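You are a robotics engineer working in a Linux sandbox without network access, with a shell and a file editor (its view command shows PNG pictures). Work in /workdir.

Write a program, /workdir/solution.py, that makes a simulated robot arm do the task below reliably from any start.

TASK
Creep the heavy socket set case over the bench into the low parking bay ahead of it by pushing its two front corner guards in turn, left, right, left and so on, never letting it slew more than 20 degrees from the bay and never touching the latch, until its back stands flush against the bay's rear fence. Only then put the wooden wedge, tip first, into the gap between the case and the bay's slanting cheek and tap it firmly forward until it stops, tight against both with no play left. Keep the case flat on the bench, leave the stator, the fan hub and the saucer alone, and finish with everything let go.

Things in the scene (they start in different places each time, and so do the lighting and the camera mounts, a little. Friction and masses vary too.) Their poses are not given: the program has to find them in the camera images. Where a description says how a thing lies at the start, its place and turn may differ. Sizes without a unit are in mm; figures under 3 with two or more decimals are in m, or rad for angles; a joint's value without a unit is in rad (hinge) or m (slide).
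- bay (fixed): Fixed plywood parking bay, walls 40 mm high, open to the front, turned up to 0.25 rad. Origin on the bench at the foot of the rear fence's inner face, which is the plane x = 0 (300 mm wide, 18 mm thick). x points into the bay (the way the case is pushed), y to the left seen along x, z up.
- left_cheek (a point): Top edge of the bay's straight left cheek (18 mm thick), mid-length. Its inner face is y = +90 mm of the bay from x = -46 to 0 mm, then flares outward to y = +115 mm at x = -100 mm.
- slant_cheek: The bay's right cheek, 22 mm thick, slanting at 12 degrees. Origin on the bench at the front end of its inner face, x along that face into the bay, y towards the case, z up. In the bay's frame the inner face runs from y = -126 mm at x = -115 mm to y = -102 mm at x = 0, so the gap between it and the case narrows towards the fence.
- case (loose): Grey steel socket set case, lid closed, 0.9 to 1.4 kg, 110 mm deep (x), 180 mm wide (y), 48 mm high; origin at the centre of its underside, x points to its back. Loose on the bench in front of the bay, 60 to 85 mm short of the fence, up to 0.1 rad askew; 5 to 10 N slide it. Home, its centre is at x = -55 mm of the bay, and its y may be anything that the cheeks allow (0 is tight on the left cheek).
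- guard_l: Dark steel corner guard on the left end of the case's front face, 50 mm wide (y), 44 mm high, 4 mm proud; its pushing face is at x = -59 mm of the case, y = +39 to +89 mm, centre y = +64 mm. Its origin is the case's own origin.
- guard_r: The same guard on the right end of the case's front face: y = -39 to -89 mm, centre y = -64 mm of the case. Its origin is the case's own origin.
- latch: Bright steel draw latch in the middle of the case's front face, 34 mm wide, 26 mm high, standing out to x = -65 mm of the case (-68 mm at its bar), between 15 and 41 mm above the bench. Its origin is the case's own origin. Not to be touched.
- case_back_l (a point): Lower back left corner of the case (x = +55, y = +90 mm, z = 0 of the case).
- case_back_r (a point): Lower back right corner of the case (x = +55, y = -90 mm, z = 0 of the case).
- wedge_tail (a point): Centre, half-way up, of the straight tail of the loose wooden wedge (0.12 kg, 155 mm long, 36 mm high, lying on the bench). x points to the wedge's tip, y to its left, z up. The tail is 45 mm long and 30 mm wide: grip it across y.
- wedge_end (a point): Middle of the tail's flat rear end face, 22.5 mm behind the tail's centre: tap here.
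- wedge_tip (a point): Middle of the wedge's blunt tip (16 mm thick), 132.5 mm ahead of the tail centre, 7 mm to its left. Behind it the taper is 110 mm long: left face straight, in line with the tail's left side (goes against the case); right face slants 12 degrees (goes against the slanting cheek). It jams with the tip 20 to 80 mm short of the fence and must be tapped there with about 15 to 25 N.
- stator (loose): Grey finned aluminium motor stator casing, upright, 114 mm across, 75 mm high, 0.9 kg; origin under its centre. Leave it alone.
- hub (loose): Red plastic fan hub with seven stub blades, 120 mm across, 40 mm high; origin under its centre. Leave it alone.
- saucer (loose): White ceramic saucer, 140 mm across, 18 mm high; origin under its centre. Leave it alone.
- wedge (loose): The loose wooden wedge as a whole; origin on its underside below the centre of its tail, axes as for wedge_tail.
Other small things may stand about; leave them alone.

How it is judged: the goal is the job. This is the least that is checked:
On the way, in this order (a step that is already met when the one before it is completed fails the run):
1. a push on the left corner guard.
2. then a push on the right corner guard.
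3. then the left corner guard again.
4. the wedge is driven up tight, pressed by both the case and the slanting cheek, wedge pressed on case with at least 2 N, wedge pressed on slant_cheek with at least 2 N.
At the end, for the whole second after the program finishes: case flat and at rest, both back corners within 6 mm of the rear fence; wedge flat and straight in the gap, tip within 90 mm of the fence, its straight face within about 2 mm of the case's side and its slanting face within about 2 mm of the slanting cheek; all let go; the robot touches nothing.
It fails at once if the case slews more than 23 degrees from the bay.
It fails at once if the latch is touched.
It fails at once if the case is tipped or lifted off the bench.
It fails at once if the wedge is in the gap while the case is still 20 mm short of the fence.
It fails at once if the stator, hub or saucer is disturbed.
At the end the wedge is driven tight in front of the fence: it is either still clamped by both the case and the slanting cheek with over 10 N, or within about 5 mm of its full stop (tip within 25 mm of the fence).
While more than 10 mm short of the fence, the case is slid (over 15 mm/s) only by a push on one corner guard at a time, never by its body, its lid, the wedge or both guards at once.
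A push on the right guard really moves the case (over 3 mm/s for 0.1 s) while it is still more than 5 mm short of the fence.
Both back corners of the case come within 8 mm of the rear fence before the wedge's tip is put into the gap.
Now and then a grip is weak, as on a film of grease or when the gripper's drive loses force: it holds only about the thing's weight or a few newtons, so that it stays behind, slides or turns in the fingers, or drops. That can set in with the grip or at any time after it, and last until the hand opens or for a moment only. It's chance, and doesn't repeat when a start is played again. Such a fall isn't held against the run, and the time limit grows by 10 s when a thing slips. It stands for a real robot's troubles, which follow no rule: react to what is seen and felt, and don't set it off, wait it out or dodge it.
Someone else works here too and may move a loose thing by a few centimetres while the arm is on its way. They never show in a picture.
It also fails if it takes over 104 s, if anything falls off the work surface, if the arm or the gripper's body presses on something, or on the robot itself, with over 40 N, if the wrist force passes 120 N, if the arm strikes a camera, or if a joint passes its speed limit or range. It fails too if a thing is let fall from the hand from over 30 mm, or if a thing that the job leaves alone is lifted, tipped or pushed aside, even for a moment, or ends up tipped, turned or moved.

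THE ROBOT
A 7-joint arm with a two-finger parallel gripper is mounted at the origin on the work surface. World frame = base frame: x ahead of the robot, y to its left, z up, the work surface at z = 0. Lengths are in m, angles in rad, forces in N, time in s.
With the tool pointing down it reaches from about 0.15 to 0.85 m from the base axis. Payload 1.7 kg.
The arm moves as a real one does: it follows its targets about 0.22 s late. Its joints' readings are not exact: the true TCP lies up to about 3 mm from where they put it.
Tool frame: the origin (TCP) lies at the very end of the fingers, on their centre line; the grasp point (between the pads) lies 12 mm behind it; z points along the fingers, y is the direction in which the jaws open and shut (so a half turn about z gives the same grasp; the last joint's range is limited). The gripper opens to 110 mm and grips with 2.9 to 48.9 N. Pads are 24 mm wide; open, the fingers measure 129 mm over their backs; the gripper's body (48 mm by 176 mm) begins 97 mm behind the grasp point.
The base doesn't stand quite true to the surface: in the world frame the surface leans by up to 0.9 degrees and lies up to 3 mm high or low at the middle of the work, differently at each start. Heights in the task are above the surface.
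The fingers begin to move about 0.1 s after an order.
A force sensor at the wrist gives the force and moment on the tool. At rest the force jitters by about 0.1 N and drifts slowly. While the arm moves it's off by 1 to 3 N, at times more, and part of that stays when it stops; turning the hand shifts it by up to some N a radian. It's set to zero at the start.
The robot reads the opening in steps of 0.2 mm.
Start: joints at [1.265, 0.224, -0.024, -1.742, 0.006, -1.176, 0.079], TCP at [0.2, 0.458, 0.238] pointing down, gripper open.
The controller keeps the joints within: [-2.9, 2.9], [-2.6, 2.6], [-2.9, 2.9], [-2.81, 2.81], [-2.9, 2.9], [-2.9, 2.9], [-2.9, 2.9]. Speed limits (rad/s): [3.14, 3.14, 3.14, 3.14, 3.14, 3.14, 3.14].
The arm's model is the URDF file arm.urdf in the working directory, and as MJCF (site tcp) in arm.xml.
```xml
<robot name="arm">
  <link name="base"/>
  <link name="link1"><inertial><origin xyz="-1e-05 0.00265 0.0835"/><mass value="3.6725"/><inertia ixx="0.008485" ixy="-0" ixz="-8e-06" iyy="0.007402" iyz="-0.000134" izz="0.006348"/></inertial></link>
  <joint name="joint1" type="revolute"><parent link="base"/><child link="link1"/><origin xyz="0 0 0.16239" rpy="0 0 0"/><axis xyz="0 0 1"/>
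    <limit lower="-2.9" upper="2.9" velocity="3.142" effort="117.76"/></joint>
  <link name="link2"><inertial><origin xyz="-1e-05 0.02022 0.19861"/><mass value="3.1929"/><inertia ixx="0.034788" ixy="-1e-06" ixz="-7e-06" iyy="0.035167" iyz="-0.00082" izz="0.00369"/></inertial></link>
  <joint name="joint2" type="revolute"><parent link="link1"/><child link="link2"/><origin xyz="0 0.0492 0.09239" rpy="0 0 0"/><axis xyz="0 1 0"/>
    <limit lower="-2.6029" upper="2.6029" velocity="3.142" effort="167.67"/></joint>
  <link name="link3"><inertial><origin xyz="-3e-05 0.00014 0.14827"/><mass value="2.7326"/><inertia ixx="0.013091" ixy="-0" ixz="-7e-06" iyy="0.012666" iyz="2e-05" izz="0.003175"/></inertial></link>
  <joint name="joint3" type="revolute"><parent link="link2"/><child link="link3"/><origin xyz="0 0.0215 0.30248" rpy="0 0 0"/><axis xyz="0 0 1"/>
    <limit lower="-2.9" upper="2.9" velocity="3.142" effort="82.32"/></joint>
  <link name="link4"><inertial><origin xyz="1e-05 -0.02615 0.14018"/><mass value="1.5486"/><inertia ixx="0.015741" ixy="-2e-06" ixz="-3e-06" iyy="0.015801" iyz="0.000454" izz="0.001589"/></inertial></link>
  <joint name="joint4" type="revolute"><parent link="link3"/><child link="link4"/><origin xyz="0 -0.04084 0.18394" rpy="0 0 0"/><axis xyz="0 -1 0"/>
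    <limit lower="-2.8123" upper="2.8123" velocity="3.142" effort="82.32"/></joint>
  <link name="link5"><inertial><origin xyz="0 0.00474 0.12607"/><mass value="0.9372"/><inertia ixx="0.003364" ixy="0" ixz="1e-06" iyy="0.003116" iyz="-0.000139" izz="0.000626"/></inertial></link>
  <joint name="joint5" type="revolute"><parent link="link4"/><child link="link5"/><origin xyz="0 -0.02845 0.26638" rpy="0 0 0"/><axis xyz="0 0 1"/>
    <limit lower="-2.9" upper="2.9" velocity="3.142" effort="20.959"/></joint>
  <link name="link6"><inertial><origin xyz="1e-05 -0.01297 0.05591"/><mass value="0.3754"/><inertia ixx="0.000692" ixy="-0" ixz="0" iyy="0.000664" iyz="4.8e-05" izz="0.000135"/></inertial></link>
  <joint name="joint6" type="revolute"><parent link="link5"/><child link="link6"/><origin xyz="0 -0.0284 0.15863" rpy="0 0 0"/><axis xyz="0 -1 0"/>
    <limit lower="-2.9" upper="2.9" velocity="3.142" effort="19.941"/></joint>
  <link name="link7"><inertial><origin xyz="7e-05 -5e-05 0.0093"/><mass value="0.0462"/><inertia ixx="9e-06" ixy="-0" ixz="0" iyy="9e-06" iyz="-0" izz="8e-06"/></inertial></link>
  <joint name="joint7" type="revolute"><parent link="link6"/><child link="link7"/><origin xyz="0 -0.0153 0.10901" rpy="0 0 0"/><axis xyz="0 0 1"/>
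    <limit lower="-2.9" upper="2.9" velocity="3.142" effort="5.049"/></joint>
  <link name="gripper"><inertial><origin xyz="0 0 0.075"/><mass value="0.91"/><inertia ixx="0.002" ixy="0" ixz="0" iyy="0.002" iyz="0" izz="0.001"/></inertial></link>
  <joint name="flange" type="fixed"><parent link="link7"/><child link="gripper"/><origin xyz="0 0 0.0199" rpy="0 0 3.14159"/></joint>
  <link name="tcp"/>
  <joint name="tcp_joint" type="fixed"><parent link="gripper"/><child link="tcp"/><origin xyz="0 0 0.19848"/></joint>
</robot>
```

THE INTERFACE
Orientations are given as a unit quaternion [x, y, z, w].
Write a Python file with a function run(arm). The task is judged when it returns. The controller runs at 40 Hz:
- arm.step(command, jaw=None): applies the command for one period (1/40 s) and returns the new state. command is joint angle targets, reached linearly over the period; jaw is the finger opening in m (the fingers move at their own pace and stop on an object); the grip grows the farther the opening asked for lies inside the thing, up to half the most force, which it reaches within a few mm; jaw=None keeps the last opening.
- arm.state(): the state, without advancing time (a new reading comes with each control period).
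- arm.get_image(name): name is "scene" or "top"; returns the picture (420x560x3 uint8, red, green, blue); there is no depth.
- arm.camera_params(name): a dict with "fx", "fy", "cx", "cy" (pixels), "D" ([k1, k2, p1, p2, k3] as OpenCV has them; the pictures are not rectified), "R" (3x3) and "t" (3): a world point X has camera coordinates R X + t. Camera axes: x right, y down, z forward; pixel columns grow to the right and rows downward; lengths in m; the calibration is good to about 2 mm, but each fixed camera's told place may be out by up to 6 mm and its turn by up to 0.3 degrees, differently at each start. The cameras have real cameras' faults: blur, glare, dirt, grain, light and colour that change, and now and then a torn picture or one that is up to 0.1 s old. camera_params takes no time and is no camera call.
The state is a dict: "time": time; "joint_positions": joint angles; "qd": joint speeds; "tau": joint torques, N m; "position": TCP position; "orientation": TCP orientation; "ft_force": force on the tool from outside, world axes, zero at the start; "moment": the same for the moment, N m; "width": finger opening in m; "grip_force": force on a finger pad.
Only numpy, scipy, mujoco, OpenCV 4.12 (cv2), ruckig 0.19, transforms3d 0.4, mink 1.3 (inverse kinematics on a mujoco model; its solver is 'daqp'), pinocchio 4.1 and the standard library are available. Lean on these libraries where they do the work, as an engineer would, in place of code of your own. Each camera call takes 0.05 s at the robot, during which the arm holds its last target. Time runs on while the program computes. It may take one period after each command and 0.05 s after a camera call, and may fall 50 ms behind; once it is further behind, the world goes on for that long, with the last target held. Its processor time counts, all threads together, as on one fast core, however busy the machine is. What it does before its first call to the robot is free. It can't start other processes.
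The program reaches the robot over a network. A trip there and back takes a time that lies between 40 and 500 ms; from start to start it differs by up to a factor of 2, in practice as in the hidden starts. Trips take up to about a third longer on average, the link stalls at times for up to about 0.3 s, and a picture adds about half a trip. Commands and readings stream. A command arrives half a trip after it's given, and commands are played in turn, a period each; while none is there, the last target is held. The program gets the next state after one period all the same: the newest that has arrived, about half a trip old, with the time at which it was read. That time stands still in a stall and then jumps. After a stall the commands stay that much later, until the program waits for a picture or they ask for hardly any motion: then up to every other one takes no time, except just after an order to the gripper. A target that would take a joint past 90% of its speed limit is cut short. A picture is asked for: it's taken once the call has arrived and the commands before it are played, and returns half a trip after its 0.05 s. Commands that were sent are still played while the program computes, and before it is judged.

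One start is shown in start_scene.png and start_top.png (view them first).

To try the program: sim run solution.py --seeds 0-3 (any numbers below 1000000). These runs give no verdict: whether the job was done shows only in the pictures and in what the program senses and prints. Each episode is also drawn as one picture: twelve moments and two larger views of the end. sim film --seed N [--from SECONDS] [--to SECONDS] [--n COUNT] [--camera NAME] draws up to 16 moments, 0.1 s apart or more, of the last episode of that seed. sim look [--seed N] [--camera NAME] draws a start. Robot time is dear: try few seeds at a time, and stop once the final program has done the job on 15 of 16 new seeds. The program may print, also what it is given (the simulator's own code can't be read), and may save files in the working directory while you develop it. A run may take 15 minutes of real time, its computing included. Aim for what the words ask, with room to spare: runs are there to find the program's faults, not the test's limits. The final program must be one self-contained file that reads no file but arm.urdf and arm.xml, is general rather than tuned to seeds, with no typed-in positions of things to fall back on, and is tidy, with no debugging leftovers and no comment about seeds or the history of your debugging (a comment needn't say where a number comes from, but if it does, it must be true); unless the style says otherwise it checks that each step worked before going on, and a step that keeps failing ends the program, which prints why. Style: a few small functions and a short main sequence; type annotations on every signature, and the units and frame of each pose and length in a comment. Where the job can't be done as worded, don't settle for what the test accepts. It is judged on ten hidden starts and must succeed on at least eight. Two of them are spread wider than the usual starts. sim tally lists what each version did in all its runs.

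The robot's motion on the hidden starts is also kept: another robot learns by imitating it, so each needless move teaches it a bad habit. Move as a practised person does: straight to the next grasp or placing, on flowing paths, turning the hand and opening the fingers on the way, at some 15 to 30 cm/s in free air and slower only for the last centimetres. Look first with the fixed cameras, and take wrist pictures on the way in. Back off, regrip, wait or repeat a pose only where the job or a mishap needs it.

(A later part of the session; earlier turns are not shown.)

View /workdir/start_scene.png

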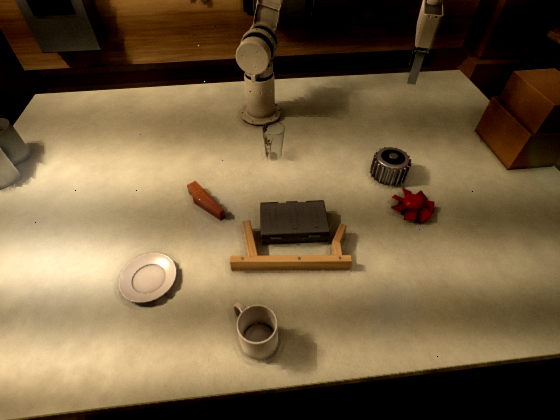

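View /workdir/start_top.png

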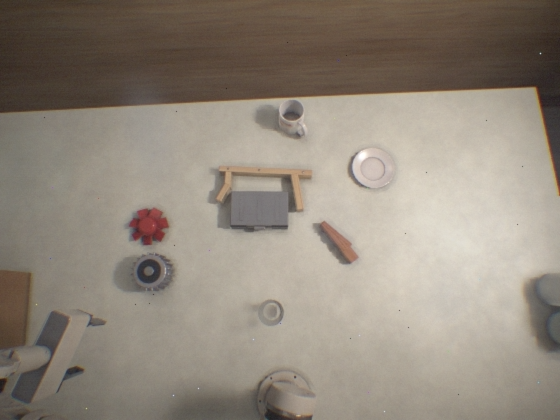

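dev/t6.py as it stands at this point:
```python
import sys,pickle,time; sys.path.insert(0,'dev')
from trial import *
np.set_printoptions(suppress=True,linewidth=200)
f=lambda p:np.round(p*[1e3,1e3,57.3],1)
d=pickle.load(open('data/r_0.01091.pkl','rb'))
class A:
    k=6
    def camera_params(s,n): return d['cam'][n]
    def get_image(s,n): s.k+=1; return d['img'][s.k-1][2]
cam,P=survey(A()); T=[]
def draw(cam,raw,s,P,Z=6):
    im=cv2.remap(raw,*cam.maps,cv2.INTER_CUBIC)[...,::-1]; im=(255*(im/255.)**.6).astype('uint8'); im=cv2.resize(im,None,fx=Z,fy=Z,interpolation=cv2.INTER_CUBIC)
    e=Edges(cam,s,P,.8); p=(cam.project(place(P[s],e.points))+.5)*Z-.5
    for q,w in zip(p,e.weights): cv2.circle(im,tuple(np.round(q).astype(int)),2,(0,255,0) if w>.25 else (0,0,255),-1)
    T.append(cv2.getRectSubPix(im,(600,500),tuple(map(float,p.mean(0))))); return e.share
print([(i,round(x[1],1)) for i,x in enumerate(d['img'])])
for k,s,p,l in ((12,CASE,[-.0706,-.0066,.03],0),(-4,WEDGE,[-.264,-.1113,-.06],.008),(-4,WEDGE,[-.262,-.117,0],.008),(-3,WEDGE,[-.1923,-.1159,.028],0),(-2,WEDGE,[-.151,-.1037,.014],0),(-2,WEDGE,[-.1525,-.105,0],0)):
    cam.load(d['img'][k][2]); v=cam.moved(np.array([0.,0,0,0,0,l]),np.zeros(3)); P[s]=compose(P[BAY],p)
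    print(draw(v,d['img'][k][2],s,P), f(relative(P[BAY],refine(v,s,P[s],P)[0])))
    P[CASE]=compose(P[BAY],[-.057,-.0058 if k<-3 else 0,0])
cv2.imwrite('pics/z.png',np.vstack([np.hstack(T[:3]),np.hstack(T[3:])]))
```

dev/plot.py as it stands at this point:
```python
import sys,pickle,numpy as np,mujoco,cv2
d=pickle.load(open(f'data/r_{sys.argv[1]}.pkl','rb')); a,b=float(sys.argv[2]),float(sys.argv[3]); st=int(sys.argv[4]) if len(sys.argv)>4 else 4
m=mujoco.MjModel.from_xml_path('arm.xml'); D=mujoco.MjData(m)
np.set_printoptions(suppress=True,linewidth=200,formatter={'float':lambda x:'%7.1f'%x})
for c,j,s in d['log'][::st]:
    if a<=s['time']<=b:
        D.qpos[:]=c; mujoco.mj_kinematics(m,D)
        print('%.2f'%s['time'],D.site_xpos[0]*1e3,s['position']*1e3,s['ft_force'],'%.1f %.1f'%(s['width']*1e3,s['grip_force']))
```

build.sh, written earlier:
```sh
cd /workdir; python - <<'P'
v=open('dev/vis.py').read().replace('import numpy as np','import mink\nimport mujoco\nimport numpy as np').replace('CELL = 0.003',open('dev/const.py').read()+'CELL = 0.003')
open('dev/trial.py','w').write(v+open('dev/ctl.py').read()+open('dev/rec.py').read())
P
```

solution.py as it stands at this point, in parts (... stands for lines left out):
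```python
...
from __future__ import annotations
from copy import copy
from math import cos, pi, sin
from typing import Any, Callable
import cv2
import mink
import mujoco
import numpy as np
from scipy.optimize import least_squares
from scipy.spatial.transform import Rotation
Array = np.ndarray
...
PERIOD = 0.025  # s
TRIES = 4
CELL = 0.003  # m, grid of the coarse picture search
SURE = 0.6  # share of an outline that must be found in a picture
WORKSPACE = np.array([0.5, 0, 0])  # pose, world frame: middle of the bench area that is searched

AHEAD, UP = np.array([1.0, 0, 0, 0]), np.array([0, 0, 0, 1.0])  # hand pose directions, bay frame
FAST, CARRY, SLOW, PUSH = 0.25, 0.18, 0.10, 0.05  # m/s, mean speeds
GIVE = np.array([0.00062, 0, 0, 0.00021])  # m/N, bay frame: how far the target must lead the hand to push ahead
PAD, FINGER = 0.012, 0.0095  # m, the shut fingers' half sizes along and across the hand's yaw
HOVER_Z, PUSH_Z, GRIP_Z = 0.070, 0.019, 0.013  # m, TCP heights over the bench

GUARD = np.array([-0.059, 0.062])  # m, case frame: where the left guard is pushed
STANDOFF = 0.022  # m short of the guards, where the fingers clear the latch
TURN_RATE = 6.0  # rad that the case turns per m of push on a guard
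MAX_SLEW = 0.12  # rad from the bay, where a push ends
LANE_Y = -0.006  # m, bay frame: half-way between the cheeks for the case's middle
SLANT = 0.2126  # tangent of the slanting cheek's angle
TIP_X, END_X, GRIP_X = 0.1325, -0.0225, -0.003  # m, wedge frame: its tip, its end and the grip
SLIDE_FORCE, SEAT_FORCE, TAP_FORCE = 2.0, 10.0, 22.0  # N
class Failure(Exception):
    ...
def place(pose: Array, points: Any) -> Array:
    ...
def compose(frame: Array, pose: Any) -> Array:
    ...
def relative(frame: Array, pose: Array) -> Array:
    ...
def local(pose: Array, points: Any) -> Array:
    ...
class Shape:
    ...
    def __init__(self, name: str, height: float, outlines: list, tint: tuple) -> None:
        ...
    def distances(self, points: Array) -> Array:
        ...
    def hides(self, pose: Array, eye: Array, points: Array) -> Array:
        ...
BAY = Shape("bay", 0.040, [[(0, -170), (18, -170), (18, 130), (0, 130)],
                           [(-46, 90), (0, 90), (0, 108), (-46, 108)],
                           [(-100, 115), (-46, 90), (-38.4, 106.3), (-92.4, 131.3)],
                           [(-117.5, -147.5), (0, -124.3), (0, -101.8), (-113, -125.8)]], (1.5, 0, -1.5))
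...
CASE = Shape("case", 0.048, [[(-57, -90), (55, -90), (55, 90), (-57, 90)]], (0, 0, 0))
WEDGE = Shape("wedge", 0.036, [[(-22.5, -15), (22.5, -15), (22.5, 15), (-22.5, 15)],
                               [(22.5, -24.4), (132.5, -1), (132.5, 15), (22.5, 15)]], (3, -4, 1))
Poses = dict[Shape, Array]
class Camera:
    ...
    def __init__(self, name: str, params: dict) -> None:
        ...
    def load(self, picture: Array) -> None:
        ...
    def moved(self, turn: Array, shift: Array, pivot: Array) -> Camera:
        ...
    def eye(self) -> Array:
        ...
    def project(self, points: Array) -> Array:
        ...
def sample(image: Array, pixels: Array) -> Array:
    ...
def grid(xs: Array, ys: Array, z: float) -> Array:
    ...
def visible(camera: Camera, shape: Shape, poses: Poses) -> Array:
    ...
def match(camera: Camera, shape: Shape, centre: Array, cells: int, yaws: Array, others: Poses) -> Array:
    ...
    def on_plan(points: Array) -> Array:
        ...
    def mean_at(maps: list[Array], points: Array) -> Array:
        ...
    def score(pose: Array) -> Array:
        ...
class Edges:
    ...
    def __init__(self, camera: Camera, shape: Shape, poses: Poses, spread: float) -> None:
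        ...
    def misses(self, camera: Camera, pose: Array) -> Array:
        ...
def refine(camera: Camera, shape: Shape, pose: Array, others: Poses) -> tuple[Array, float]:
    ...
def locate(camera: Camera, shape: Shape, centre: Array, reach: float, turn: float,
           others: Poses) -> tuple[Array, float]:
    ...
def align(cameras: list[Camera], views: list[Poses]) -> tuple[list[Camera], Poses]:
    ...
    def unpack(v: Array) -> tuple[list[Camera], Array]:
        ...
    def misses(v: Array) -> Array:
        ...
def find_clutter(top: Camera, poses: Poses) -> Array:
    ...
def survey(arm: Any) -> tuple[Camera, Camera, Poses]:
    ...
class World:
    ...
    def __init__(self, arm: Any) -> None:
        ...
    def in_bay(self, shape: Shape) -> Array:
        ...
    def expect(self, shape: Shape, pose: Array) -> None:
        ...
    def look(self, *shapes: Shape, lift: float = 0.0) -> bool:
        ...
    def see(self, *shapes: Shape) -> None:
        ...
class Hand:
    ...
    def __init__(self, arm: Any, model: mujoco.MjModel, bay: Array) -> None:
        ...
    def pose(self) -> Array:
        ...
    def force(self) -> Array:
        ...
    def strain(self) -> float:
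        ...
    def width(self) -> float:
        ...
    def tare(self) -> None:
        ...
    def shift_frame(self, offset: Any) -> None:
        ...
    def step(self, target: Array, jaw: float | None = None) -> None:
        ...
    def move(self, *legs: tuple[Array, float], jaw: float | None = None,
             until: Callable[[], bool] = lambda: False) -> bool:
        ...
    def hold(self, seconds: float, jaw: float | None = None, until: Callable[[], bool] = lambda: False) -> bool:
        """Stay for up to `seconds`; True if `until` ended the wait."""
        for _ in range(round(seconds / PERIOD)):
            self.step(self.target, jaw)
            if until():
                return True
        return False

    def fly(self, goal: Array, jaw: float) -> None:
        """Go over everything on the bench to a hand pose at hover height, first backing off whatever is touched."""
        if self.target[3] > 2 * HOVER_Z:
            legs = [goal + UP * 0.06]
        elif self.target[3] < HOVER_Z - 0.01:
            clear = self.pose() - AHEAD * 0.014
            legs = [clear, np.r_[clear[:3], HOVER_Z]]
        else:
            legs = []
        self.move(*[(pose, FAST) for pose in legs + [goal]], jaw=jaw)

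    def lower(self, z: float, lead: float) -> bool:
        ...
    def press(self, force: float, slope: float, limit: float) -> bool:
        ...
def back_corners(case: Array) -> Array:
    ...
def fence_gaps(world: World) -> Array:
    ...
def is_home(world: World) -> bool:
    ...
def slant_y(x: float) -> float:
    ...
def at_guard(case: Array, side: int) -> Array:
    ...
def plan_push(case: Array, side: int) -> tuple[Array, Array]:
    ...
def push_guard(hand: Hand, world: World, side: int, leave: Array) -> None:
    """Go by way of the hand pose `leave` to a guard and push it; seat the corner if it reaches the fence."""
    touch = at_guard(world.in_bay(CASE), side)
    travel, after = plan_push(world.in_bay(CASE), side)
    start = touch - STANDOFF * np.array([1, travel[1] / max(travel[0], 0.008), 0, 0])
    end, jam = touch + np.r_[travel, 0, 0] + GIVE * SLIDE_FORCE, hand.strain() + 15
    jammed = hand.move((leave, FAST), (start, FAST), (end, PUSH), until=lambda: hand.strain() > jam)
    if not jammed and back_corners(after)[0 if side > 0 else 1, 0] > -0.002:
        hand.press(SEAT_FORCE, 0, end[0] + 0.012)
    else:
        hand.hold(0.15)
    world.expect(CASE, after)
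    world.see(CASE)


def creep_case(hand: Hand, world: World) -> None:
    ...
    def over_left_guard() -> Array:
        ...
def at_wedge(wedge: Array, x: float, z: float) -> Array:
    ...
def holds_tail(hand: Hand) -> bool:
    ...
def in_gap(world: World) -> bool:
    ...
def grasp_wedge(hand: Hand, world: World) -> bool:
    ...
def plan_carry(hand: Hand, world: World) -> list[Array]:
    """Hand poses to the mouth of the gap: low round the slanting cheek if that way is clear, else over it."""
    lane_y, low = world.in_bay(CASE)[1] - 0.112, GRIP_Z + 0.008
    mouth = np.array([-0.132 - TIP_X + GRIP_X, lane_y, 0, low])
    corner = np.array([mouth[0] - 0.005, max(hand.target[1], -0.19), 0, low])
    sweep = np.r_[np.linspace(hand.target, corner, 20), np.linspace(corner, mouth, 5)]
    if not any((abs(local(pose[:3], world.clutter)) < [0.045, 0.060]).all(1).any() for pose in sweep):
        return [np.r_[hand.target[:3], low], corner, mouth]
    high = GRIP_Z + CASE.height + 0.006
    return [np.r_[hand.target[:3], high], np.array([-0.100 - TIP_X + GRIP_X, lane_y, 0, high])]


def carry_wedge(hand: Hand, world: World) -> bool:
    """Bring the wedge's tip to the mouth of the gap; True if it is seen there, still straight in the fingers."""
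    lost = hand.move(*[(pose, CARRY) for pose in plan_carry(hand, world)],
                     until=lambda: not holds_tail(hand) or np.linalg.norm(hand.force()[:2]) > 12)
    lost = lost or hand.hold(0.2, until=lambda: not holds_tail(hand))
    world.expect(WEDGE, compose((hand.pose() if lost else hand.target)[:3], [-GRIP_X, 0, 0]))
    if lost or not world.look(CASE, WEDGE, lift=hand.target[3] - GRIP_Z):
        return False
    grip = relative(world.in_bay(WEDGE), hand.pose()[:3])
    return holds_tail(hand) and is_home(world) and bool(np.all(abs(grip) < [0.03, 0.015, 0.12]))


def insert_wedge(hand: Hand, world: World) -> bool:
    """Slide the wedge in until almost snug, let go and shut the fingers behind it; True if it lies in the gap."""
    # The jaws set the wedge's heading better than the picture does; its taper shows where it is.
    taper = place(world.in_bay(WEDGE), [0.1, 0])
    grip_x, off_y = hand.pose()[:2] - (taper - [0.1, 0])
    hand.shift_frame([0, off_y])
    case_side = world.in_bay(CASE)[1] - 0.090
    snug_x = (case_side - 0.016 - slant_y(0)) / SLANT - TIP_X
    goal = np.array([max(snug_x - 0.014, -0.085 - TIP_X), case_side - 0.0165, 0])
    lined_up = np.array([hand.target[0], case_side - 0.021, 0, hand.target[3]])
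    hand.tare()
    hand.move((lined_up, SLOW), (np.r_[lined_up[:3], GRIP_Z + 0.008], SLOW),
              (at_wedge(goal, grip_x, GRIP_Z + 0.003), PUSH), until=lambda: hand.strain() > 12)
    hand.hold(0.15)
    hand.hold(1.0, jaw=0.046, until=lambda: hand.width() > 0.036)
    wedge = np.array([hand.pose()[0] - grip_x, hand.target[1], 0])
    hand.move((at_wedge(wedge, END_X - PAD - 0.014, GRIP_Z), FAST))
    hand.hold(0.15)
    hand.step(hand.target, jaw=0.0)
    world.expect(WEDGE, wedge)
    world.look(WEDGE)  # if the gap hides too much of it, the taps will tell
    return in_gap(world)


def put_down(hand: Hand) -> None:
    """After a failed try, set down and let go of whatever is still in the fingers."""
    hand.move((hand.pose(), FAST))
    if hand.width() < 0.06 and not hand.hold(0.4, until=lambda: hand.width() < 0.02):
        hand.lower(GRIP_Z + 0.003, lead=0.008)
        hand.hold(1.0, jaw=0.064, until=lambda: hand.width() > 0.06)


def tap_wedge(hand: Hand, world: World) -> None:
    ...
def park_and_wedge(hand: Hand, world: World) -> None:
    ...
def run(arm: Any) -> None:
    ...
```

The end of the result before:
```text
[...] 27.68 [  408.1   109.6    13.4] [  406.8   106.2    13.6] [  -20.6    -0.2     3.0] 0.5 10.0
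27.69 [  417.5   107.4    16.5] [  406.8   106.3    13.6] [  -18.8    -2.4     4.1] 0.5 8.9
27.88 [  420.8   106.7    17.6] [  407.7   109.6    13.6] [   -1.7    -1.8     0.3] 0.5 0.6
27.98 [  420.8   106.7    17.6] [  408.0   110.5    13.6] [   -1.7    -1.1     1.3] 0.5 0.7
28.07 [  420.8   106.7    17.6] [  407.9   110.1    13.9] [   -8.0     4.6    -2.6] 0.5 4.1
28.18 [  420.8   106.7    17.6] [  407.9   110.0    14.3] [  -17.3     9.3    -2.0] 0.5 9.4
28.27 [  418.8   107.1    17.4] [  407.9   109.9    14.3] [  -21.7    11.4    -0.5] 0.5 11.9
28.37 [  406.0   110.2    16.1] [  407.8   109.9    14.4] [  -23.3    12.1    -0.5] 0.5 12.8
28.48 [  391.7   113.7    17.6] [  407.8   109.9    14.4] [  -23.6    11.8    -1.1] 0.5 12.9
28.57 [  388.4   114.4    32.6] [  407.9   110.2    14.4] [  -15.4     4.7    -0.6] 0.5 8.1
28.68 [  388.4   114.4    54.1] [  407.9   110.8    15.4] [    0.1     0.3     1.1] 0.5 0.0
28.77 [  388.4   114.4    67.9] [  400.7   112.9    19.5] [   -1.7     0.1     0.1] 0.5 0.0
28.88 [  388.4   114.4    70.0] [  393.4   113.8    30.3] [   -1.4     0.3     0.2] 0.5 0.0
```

```bash
cd /workdir; python - <<'E'
s=open('solution.py').read()
def rep(a,b):
    global s
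    assert s.count(a)==1,a
    s=s.replace(a,b)
rep('''    def fly(self''','''    def settle(self) -> None:
        """Wait for the lagging arm to arrive; if something holds it back, stay where it is instead."""
        def arrived() -> bool:
            return bool(np.linalg.norm((self.pose() - self.target)[[0, 1, 3]]) < 0.002)

        self.hold(1.5, until=lambda: arrived() or self.strain() > 12)
        if self.strain() > 12:
            self.move((self.pose(), FAST))
            self.hold(1.0, until=lambda: self.strain() < 8)

    def fly(self''')
rep("HOVER_Z, PUSH_Z, GRIP_Z = 0.070, 0.019, 0.013  # m, TCP heights over the bench","HOVER_Z, LOW_Z, PUSH_Z, GRIP_Z = 0.070, 0.023, 0.019, 0.013  # m, TCP heights over the bench")
a=s.index('    lane_y, low ='); b=s.index('    high = GRIP_Z')
s=s[:a]+'''    lane_y = world.in_bay(CASE)[1] - 0.112
    mouth = np.array([-0.132 - TIP_X + GRIP_X, lane_y, 0, LOW_Z])
    corner = np.array([mouth[0] - 0.005, max(hand.target[1], -0.19), 0, LOW_Z])
    sweep = np.r_[np.linspace(hand.target, corner, 20), np.linspace(corner, mouth, 5)]
    if not any((abs(local(pose[:3], world.clutter)) < [0.045, 0.060]).all(1).any() for pose in sweep):
        return [np.r_[hand.target[:3], LOW_Z], corner, mouth]
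'''+s[b:]
rep('''    lost = lost or hand.hold(0.2, until=lambda: not holds_tail(hand))
    world.expect(WEDGE, compose((hand.pose() if lost else hand.target)[:3], [-GRIP_X, 0, 0]))
    if lost or not world.look(CASE, WEDGE, lift=hand.target[3] - GRIP_Z):
''','''    world.expect(WEDGE, compose((hand.pose() if lost else hand.target)[:3], [-GRIP_X, 0, 0]))
    hand.settle()
    if lost or not holds_tail(hand) or not world.look(CASE, WEDGE, lift=hand.target[3] - GRIP_Z):
''')
rep('''    hand.move((lined_up, SLOW), (np.r_[lined_up[:3], GRIP_Z + 0.008], SLOW),
              (at_wedge(goal, grip_x, GRIP_Z + 0.003), PUSH), until=lambda: hand.strain() > 12)
    hand.hold(0.15)
''','''    hand.move((lined_up, SLOW), (np.r_[lined_up[:3], LOW_Z], SLOW), (at_wedge(goal, grip_x, LOW_Z - 0.003), PUSH),
              (at_wedge(goal, grip_x, GRIP_Z + 0.003), PUSH), until=lambda: hand.strain() > 12)
    hand.settle()
    if hand.target[3] > LOW_Z + 0.005:
        return False
''')
rep('''    hand.hold(0.15)
    hand.step(hand.target, jaw=0.0)
''','''    hand.hold(1.0, until=lambda: hand.pose()[0] < hand.target[0] + 0.025)
    hand.step(hand.target, jaw=0.0)
''')
rep('''    hand.move((hand.pose(), FAST))
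    if hand.width() < 0.06''','''    if hand.width() < 0.06''')
open('solution.py','w').write(s)
E
sh dev/build.sh; cat > dev/fault.py <<'E'


_run2=run
def run(arm):
    key='%.5f'%abs(arm.camera_params('top')['t'][0])
    delay,dur,wj={'0.04276':(0.9,99,0.0299),'0.01946':(1.3,0.5,0.036),'0.05815':(0.0,0.7,0.0299),'0.01949':(0.6,0.6,0.036),'0.03441':(0.8,99,0.0299)}[key]
    class P:
        t0=None;jaw=None;over=False;k=0
        def step(s,c,jaw=None):
            s.k+=1
            if jaw is not None:
                s.jaw=jaw
                if s.t0 and jaw>.04: s.over=True
            st=arm.state()
            if s.t0 is None and s.jaw==0 and st['grip_force']>10 and abs(st['width']-.03)<.003: s.t0=s.k
            if s.t0 and not s.over:
                t=(s.k-s.t0)/40; jaw=wj if delay<=t<delay+dur else s.jaw
            return arm.step(c,jaw)
        def __getattr__(s,n): return getattr(arm,n)
    _run2(P())
E
cat dev/trial.py dev/fault.py > dev/trial_fault.py; (sim run dev/trial_fault.py --seeds 10-12; sim run dev/trial_fault.py --seeds 15; sim run dev/trial_fault.py --seeds 7) | grep -v -E "shift .* 0.0$|look True case [^w]*$"
```

```text
seed 10: ran (29.68 s, 0.97 s of it while the program computed)
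  peaks (forces smoothed over 0.04 s; joint_speed as a share of its limit): {'wrist_N': 30.58, 'joint_speed': 0.31}
  printed:
    bay 649.7 46.2 -10.1
         press True 0.6s -129.4 54.5 -0.1 19.3 [-8.7  1.3  7.8]
         press True 0.7s -128.4 -66.6 0.1 19.3 [-9.1  3.6  6.9]
    16.9 look True case -56.7 -6.3 0.4 (exp -56.1 -6.3 0.7) wedge -222.9 -395.3 -13.3 (exp -221.6 -394.3 -13.0) 0.87 0.86 | F [1.1 1.2 0.9]
         route HOP
    21.0 look True case -56.6 -6.3 0.4 (exp -56.7 -6.3 0.4) wedge -229.4 -115.5 -0.3 (exp -232.5 -118.3 0.0) 0.86 0.82 | F [-0.3 -0.5 -1.5]
         shift 0.0 -2.8
    23.4 look True wedge -199.1 -112.0 -0.6 (exp -196.0 -112.8 0.0) 0.86 | F [-0.1  0.3  1.2]
         press True 2.5s -188.6 -104.4 -0.1 12.9 [-25.2  -2.6  17.1]
    Done: the case's back corners are seen 1.6 and 1.1 mm from the fence; the wedge is tight, its tip 22 mm short of it.
    key 0.04276
seed 11: ran (30.89 s, 1.27 s of it while the program computed)
  peaks (forces smoothed over 0.04 s; joint_speed as a share of its limit): {'wrist_N': 32.74, 'joint_speed': 0.33}
  printed:
    bay 625.3 -41.3 -13.4
         press True 0.6s -129.0 -67.2 0.1 19.3 [-9.8  2.2  6.1]
         press True 0.6s -126.8 54.2 -0.0 19.3 [-10.4   0.2   8.1]
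    18.7 look True case -55.9 -5.5 0.0 (exp -56.3 -5.7 0.3) wedge -226.9 -346.9 1.3 (exp -227.8 -347.1 1.2) 0.82 0.90 | F [ 0.4 -0.   0.3]
         route low
    22.1 look True case -56.2 -5.0 0.2 (exp -55.9 -5.5 0.0) wedge -265.9 -119.9 0.9 (exp -264.5 -117.5 0.0) 0.81 0.77 | F [-0.2  0.  -0.9]
         shift 0.0 0.3
    25.1 look True wedge -189.6 -112.3 -0.4 (exp -189.7 -111.5 0.0) 0.90 | F [0.2 0.2 0.6]
         press True 2.1s -189.0 -107.4 -0.2 13.4 [-24.1   0.2  22.8]
    Done: the case's back corners are seen 1.3 and 1.4 mm from the fence; the wedge is tight, its tip 22 mm short of it.
    key 0.03441
seed 12: ran (32.42 s, 1.39 s of it while the program computed)
  peaks (forces smoothed over 0.04 s; joint_speed as a share of its limit): {'wrist_N': 30.19, 'joint_speed': 0.37}
  printed:
    bay 631.7 45.8 -9.4
         press True 0.6s -127.4 55.0 -0.0 19.4 [-11.2   1.3   6.9]
         press True 0.7s -126.0 -68.4 0.1 19.4 [-11.7   2.2   8.7]
    16.0 look True case -55.3 -8.1 -0.2 (exp -55.1 -8.0 0.0) wedge -119.1 -248.6 13.8 (exp -118.9 -248.5 13.8) 0.88 0.91 | F [0.6 0.8 1.1]
         route low
    The wedge did not get into the gap; trying again.
    20.4 look True case -55.1 -8.1 -0.2 (exp -55.3 -8.1 -0.2) wedge -202.0 -200.1 -2.3 (exp -208.0 -212.6 5.6) 0.89 0.94 0.89 0.94 | F [-0.4 -0.   0.2]
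         route low
    23.6 look True case -55.3 -8.2 -0.3 (exp -55.1 -8.1 -0.2) wedge -264.3 -117.7 -1.4 (exp -264.5 -120.1 0.0) 0.90 0.88 | F [-0.2 -0.4 -1.7]
         shift 0.0 -0.5
    26.2 look True wedge -204.4 -112.3 -1.3 (exp -205.0 -114.7 0.0) 0.93 | F [0.5 0.1 1.3]
         press True 2.6s -187.0 -103.2 -0.1 13.2 [-22.5  -5.6  15.5]
    Done: the case's back corners are seen -0.6 and 1.2 mm from the fence; the wedge is tight, its tip 20 mm short of it.
    key 0.01949
seed 10 drawn, picture: /workdir/pics/film_24_10.png
seed 11 drawn, picture: /workdir/pics/film_24_11.png
seed 12 drawn, picture: /workdir/pics/film_24_12.png
3 run
seed 15: ran (36.55 s, 1.12 s of it while the program computed)
  peaks (forces smoothed over 0.04 s; joint_speed as a share of its limit): {'wrist_N': 33.65, 'joint_speed': 0.37}
  printed:
    bay 613.5 165.9 -12.9
         press True 0.6s -128.0 -68.8 0.1 19.4 [-10.7   1.7   5.9]
         press True 0.7s -126.5 53.2 -0.0 19.5 [-11.4  -1.3   9.3]
    18.8 look True case -55.3 -8.0 0.0 (exp -55.2 -7.7 -0.2) wedge -48.1 -514.6 13.9 (exp -48.6 -515.6 14.3) 0.87 0.84 | F [-0.1  0.6  0.4]
         route HOP
    The wedge did not get into the gap; trying again.
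    23.7 look True case -55.3 -8.0 0.0 (exp -55.3 -8.0 0.0) wedge -119.7 -356.5 6.8 (exp -119.4 -358.0 8.4) 0.88 0.85 | F [ 0.4 -0.5  0.5]
         route HOP
    27.7 look True case -55.4 -8.0 -0.1 (exp -55.3 -8.0 0.0) wedge -228.3 -117.2 -1.2 (exp -232.5 -120.0 0.0) 0.87 0.81 | F [-0.3  0.6 -1.5]
         shift 0.0 -1.3
    30.0 look True wedge -209.0 -112.4 -0.2 (exp -203.5 -114.5 0.0) 0.84 | F [ 0.1 -0.   1.5]
         press True 2.8s -187.9 -103.9 -0.0 13.6 [-25.9  -2.3   9.8]
    Done: the case's back corners are seen 0.2 and 0.9 mm from the fence; the wedge is tight, its tip 21 mm short of it.
    key 0.01946
seed 15 drawn, picture: /workdir/pics/film_25_15.png
1 run
seed 7: ran (40.18 s, 1.05 s of it while the program computed)
  peaks (forces smoothed over 0.04 s; joint_speed as a share of its limit): {'wrist_N': 32.49, 'joint_speed': 0.39}
  printed:
    bay 595.1 208.3 -7.7
         press True 1.1s -125.2 54.0 -0.0 19.4 [-13.   -0.2   8.7]
         press True 0.6s -126.0 -69.3 0.0 19.4 [-11.3   1.2   9.6]
    17.3 look True case -54.6 -8.8 -0.0 (exp -54.4 -8.7 0.1) wedge -79.9 -530.6 0.9 (exp -80.1 -530.8 1.0) 0.87 0.87 | F [ 1.1 -0.3 -0.4]
         route HOP
    The wedge did not get into the gap; trying again.
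    27.8 look True case -54.6 -8.8 -0.0 (exp -54.6 -8.8 -0.0) wedge -230.8 -122.3 -18.7 (exp -232.5 -120.8 0.0) 0.86 0.82 0.86 0.83 | F [-0.7  0.3  0. ]
         route low
    30.8 look True case -54.6 -8.9 0.0 (exp -54.6 -8.8 -0.0) wedge -261.3 -116.7 -4.5 (exp -264.5 -120.8 0.0) 0.86 0.79 | F [ 0.2 -0.  -1. ]
         shift 0.0 3.8
    33.5 look True wedge -210.9 -109.5 -3.4 (exp -207.8 -115.4 0.0) 0.79 | F [0.6 0.  0.8]
         press True 2.9s -186.5 -98.5 -0.2 13.1 [-25.8  -0.5  15.2]
    Done: the case's back corners are seen -0.9 and 0.3 mm from the fence; the wedge is tight, its tip 19 mm short of it.
    key 0.05815
seed 7 drawn, picture: /workdir/pics/film_26_7.png
1 run
```

```bash
cd /workdir; cat > dev/t6.py <<'E'
import sys,pickle,time; sys.path.insert(0,'.')
from solution import *
np.set_printoptions(suppress=True,linewidth=200)
f=lambda p:np.round(p*[1e3,1e3,57.3],1)
d=pickle.load(open('data/r_0.05815.pkl','rb'))
class A:
    k=0
    def camera_params(s,n): return d['cam'][n]
    def get_image(s,n): s.k+=1; return d['img'][s.k-1][2]
_,cam,P=survey(A()); T=[]
def draw(cam,raw,s,P,Z=6):
    im=cv2.remap(raw,*cam.maps,cv2.INTER_CUBIC)[...,::-1]; im=(255*(im/255.)**.5).astype('uint8'); im=cv2.resize(im,None,fx=Z,fy=Z,interpolation=cv2.INTER_CUBIC)
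    e=Edges(cam,s,P,.8); p=(cam.project(place(P[s],e.points))+.5)*Z-.5
    for q,w in zip(p,e.weights): cv2.circle(im,tuple(np.round(q).astype(int)),2,(0,255,0) if w>.25 else (0,0,255),-1)
    T.append(cv2.getRectSubPix(im,(600,500),tuple(map(float,p.mean(0))))); return e.share
print([(i,round(x[1],1)) for i,x in enumerate(d['img'])]);P[CASE]=compose(P[BAY],[-.055,-.0088,0])
for k,p,l in ((-9,[-.2325,-.12,0],.054),(-4,[-.2308,-.1223,-.326],0),(-3,[-.2613,-.1167,-.079],.01),(-3,[-.2613,-.121,0],.01),(-2,[-.2109,-.1095,-.06],0),(-1,[-.152,-.105,0],0)):
    s=WEDGE;cam.load(d['img'][k][2]); v=cam.moved(np.zeros(3),np.array([0.,0,l]),np.zeros(3)); P[s]=compose(P[BAY],p)
    print(draw(v,d['img'][k][2],s,P), f(relative(P[BAY],refine(v,s,P[s],P)[0])))
cv2.imwrite('pics/z.png',np.vstack([np.hstack(T[:3]),np.hstack(T[3:])]))
E
python dev/t6.py; python dev/plot.py 0.05815 28 33.5 6
```

View /workdir/pics/z.png

```text
[(0, 0.2), (1, 0.4), (2, 2.5), (3, 4.2), (4, 6.2), (5, 8.1), (6, 10.0), (7, 12.7), (8, 14.7), (9, 17.2), (10, 27.4), (11, 27.7), (12, 30.8), (13, 33.5), (14, 38.8)]
0.288969465799649 [-235.7 -121.9    1.8]
0.8302517650983907 [-230.7 -122.3  -18.7]
0.7926289624791947 [-261.3 -116.6   -4.5]
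0.4993674398637963 [-261.3 -117.4   -4.1]
0.7659749882103203 [-210.9 -109.5   -3.4]
0.34805063985119045 [-152.9 -104.8   -2.1]
28.04 [  346.0   119.7    67.6] [  345.0   120.1    69.9] [   -0.2    -0.6    -0.1] 64.0 0.0
28.18 [  346.8   119.3    62.5] [  345.0   120.0    69.9] [   -0.6    -0.4     0.2] 64.0 0.0
28.34 [  346.9   119.2    38.5] [  345.2   119.7    68.9] [    0.4    -0.1     0.5] 64.0 0.0
28.49 [  346.9   119.2    26.0] [  347.0   119.7    66.3] [   -0.4    -0.0     0.7] 64.0 0.0
28.64 [  346.9   119.2    26.0] [  348.9   119.7    53.6] [   -1.8     0.3    -1.7] 64.0 0.0
28.79 [  346.9   119.2    25.7] [  347.9   118.4    36.0] [    0.4    -0.0    -0.5] 64.0 0.0
28.93 [  346.9   119.2    18.5] [  347.3   118.6    29.0] [   -0.0    -0.8    -0.2] 64.0 0.0
29.09 [  346.9   119.2    14.4] [  347.7   119.3    26.1] [    0.1    -0.0     0.9] 64.0 0.0
29.24 [  346.9   119.2    13.2] [  347.3   119.3    20.8] [   -0.3    -0.2    -0.1] 64.0 0.0
29.39 [  346.9   119.2    13.2] [  346.9   119.2    16.1] [    0.3    -0.7     0.6] 64.0 0.0
29.53 [  346.9   119.2    13.2] [  346.9   119.2    14.0] [    0.2    -0.3    -0.2] 52.9 0.0
29.69 [  346.9   119.2    13.2] [  346.9   119.2    13.5] [   -0.8    -0.9     3.0] 30.1 24.2
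29.84 [  346.6   119.3    22.1] [  346.9   119.2    13.5] [   -1.8    -0.7     4.2] 30.1 24.2
29.99 [  335.1   120.8    23.0] [  346.9   119.2    13.6] [   -0.3    -0.8    -0.8] 30.1 24.2
30.14 [  315.4   123.5    23.0] [  345.0   118.8    17.9] [   -0.6    -1.7    -1.1] 30.1 24.2
30.29 [  310.2   124.4    23.0] [  335.2   118.3    21.2] [   -1.4    -8.3     1.0] 30.6 25.4
30.44 [  313.4   124.3    23.0] [  321.9   122.4    22.7] [    0.1     0.9     0.4] 30.4 23.8
30.88 [  313.5   125.5    23.0] [  313.6   124.3    23.0] [   -0.0    -0.4    -1.2] 30.4 23.8
31.03 [  314.1   128.9    23.0] [  313.4   124.3    22.9] [   -0.0    -0.3    -1.4] 30.4 23.8
31.18 [  317.0   128.8    22.8] [  313.0   125.6    22.9] [   -0.1    -0.9    -1.4] 30.4 23.8
31.33 [  325.5   128.4    22.4] [  314.0   128.1    23.2] [   -0.2    -0.3    -1.0] 30.4 23.8
31.48 [  338.3   127.7    21.7] [  316.4   129.0    23.0] [   -0.4     0.1    -1.2] 30.4 23.8
31.62 [  352.0   127.0    20.9] [  323.0   128.8    22.6] [   -0.9    -1.3    -0.6] 30.4 23.8
31.78 [  362.5   126.5    20.3] [  335.0   128.0    21.9] [   -0.4    -0.1    -1.2] 30.4 23.8
31.93 [  367.5   126.2    20.0] [  347.9   127.3    21.1] [    0.1    -0.3    -1.1] 30.4 23.8
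32.08 [  368.1   126.2    16.6] [  358.7   126.6    20.5] [   -0.3     0.2    -0.4] 30.4 23.8
32.23 [  368.1   126.2    16.0] [  364.9   126.3    20.1] [    0.0    -0.4    -1.1] 30.4 23.8
32.38 [  368.1   126.2    16.0] [  366.7   126.0    18.0] [   -0.1    -0.7    -0.7] 30.4 23.8
32.53 [  368.1   126.2    16.0] [  367.3   126.0    16.4] [   -0.6    -0.3    -1.3] 30.4 23.8
32.68 [  368.1   126.2    16.0] [  367.8   126.0    16.1] [   -0.5    -0.3     0.2] 31.1 0.0
32.83 [  366.3   126.5    15.9] [  368.5   126.4    16.3] [   -0.2    -0.4     0.0] 44.7 0.0
32.98 [  343.5   129.5    14.3] [  368.4   126.4    16.2] [   -0.0    -0.1    -0.1] 45.9 0.0
33.13 [  326.1   131.9    13.0] [  366.5   126.8    15.6] [   -0.0    -0.9     0.6] 45.9 0.0
33.28 [  325.7   131.9    13.0] [  348.9   128.7    14.1] [    0.1    -1.0    -1.2] 45.9 0.0
```

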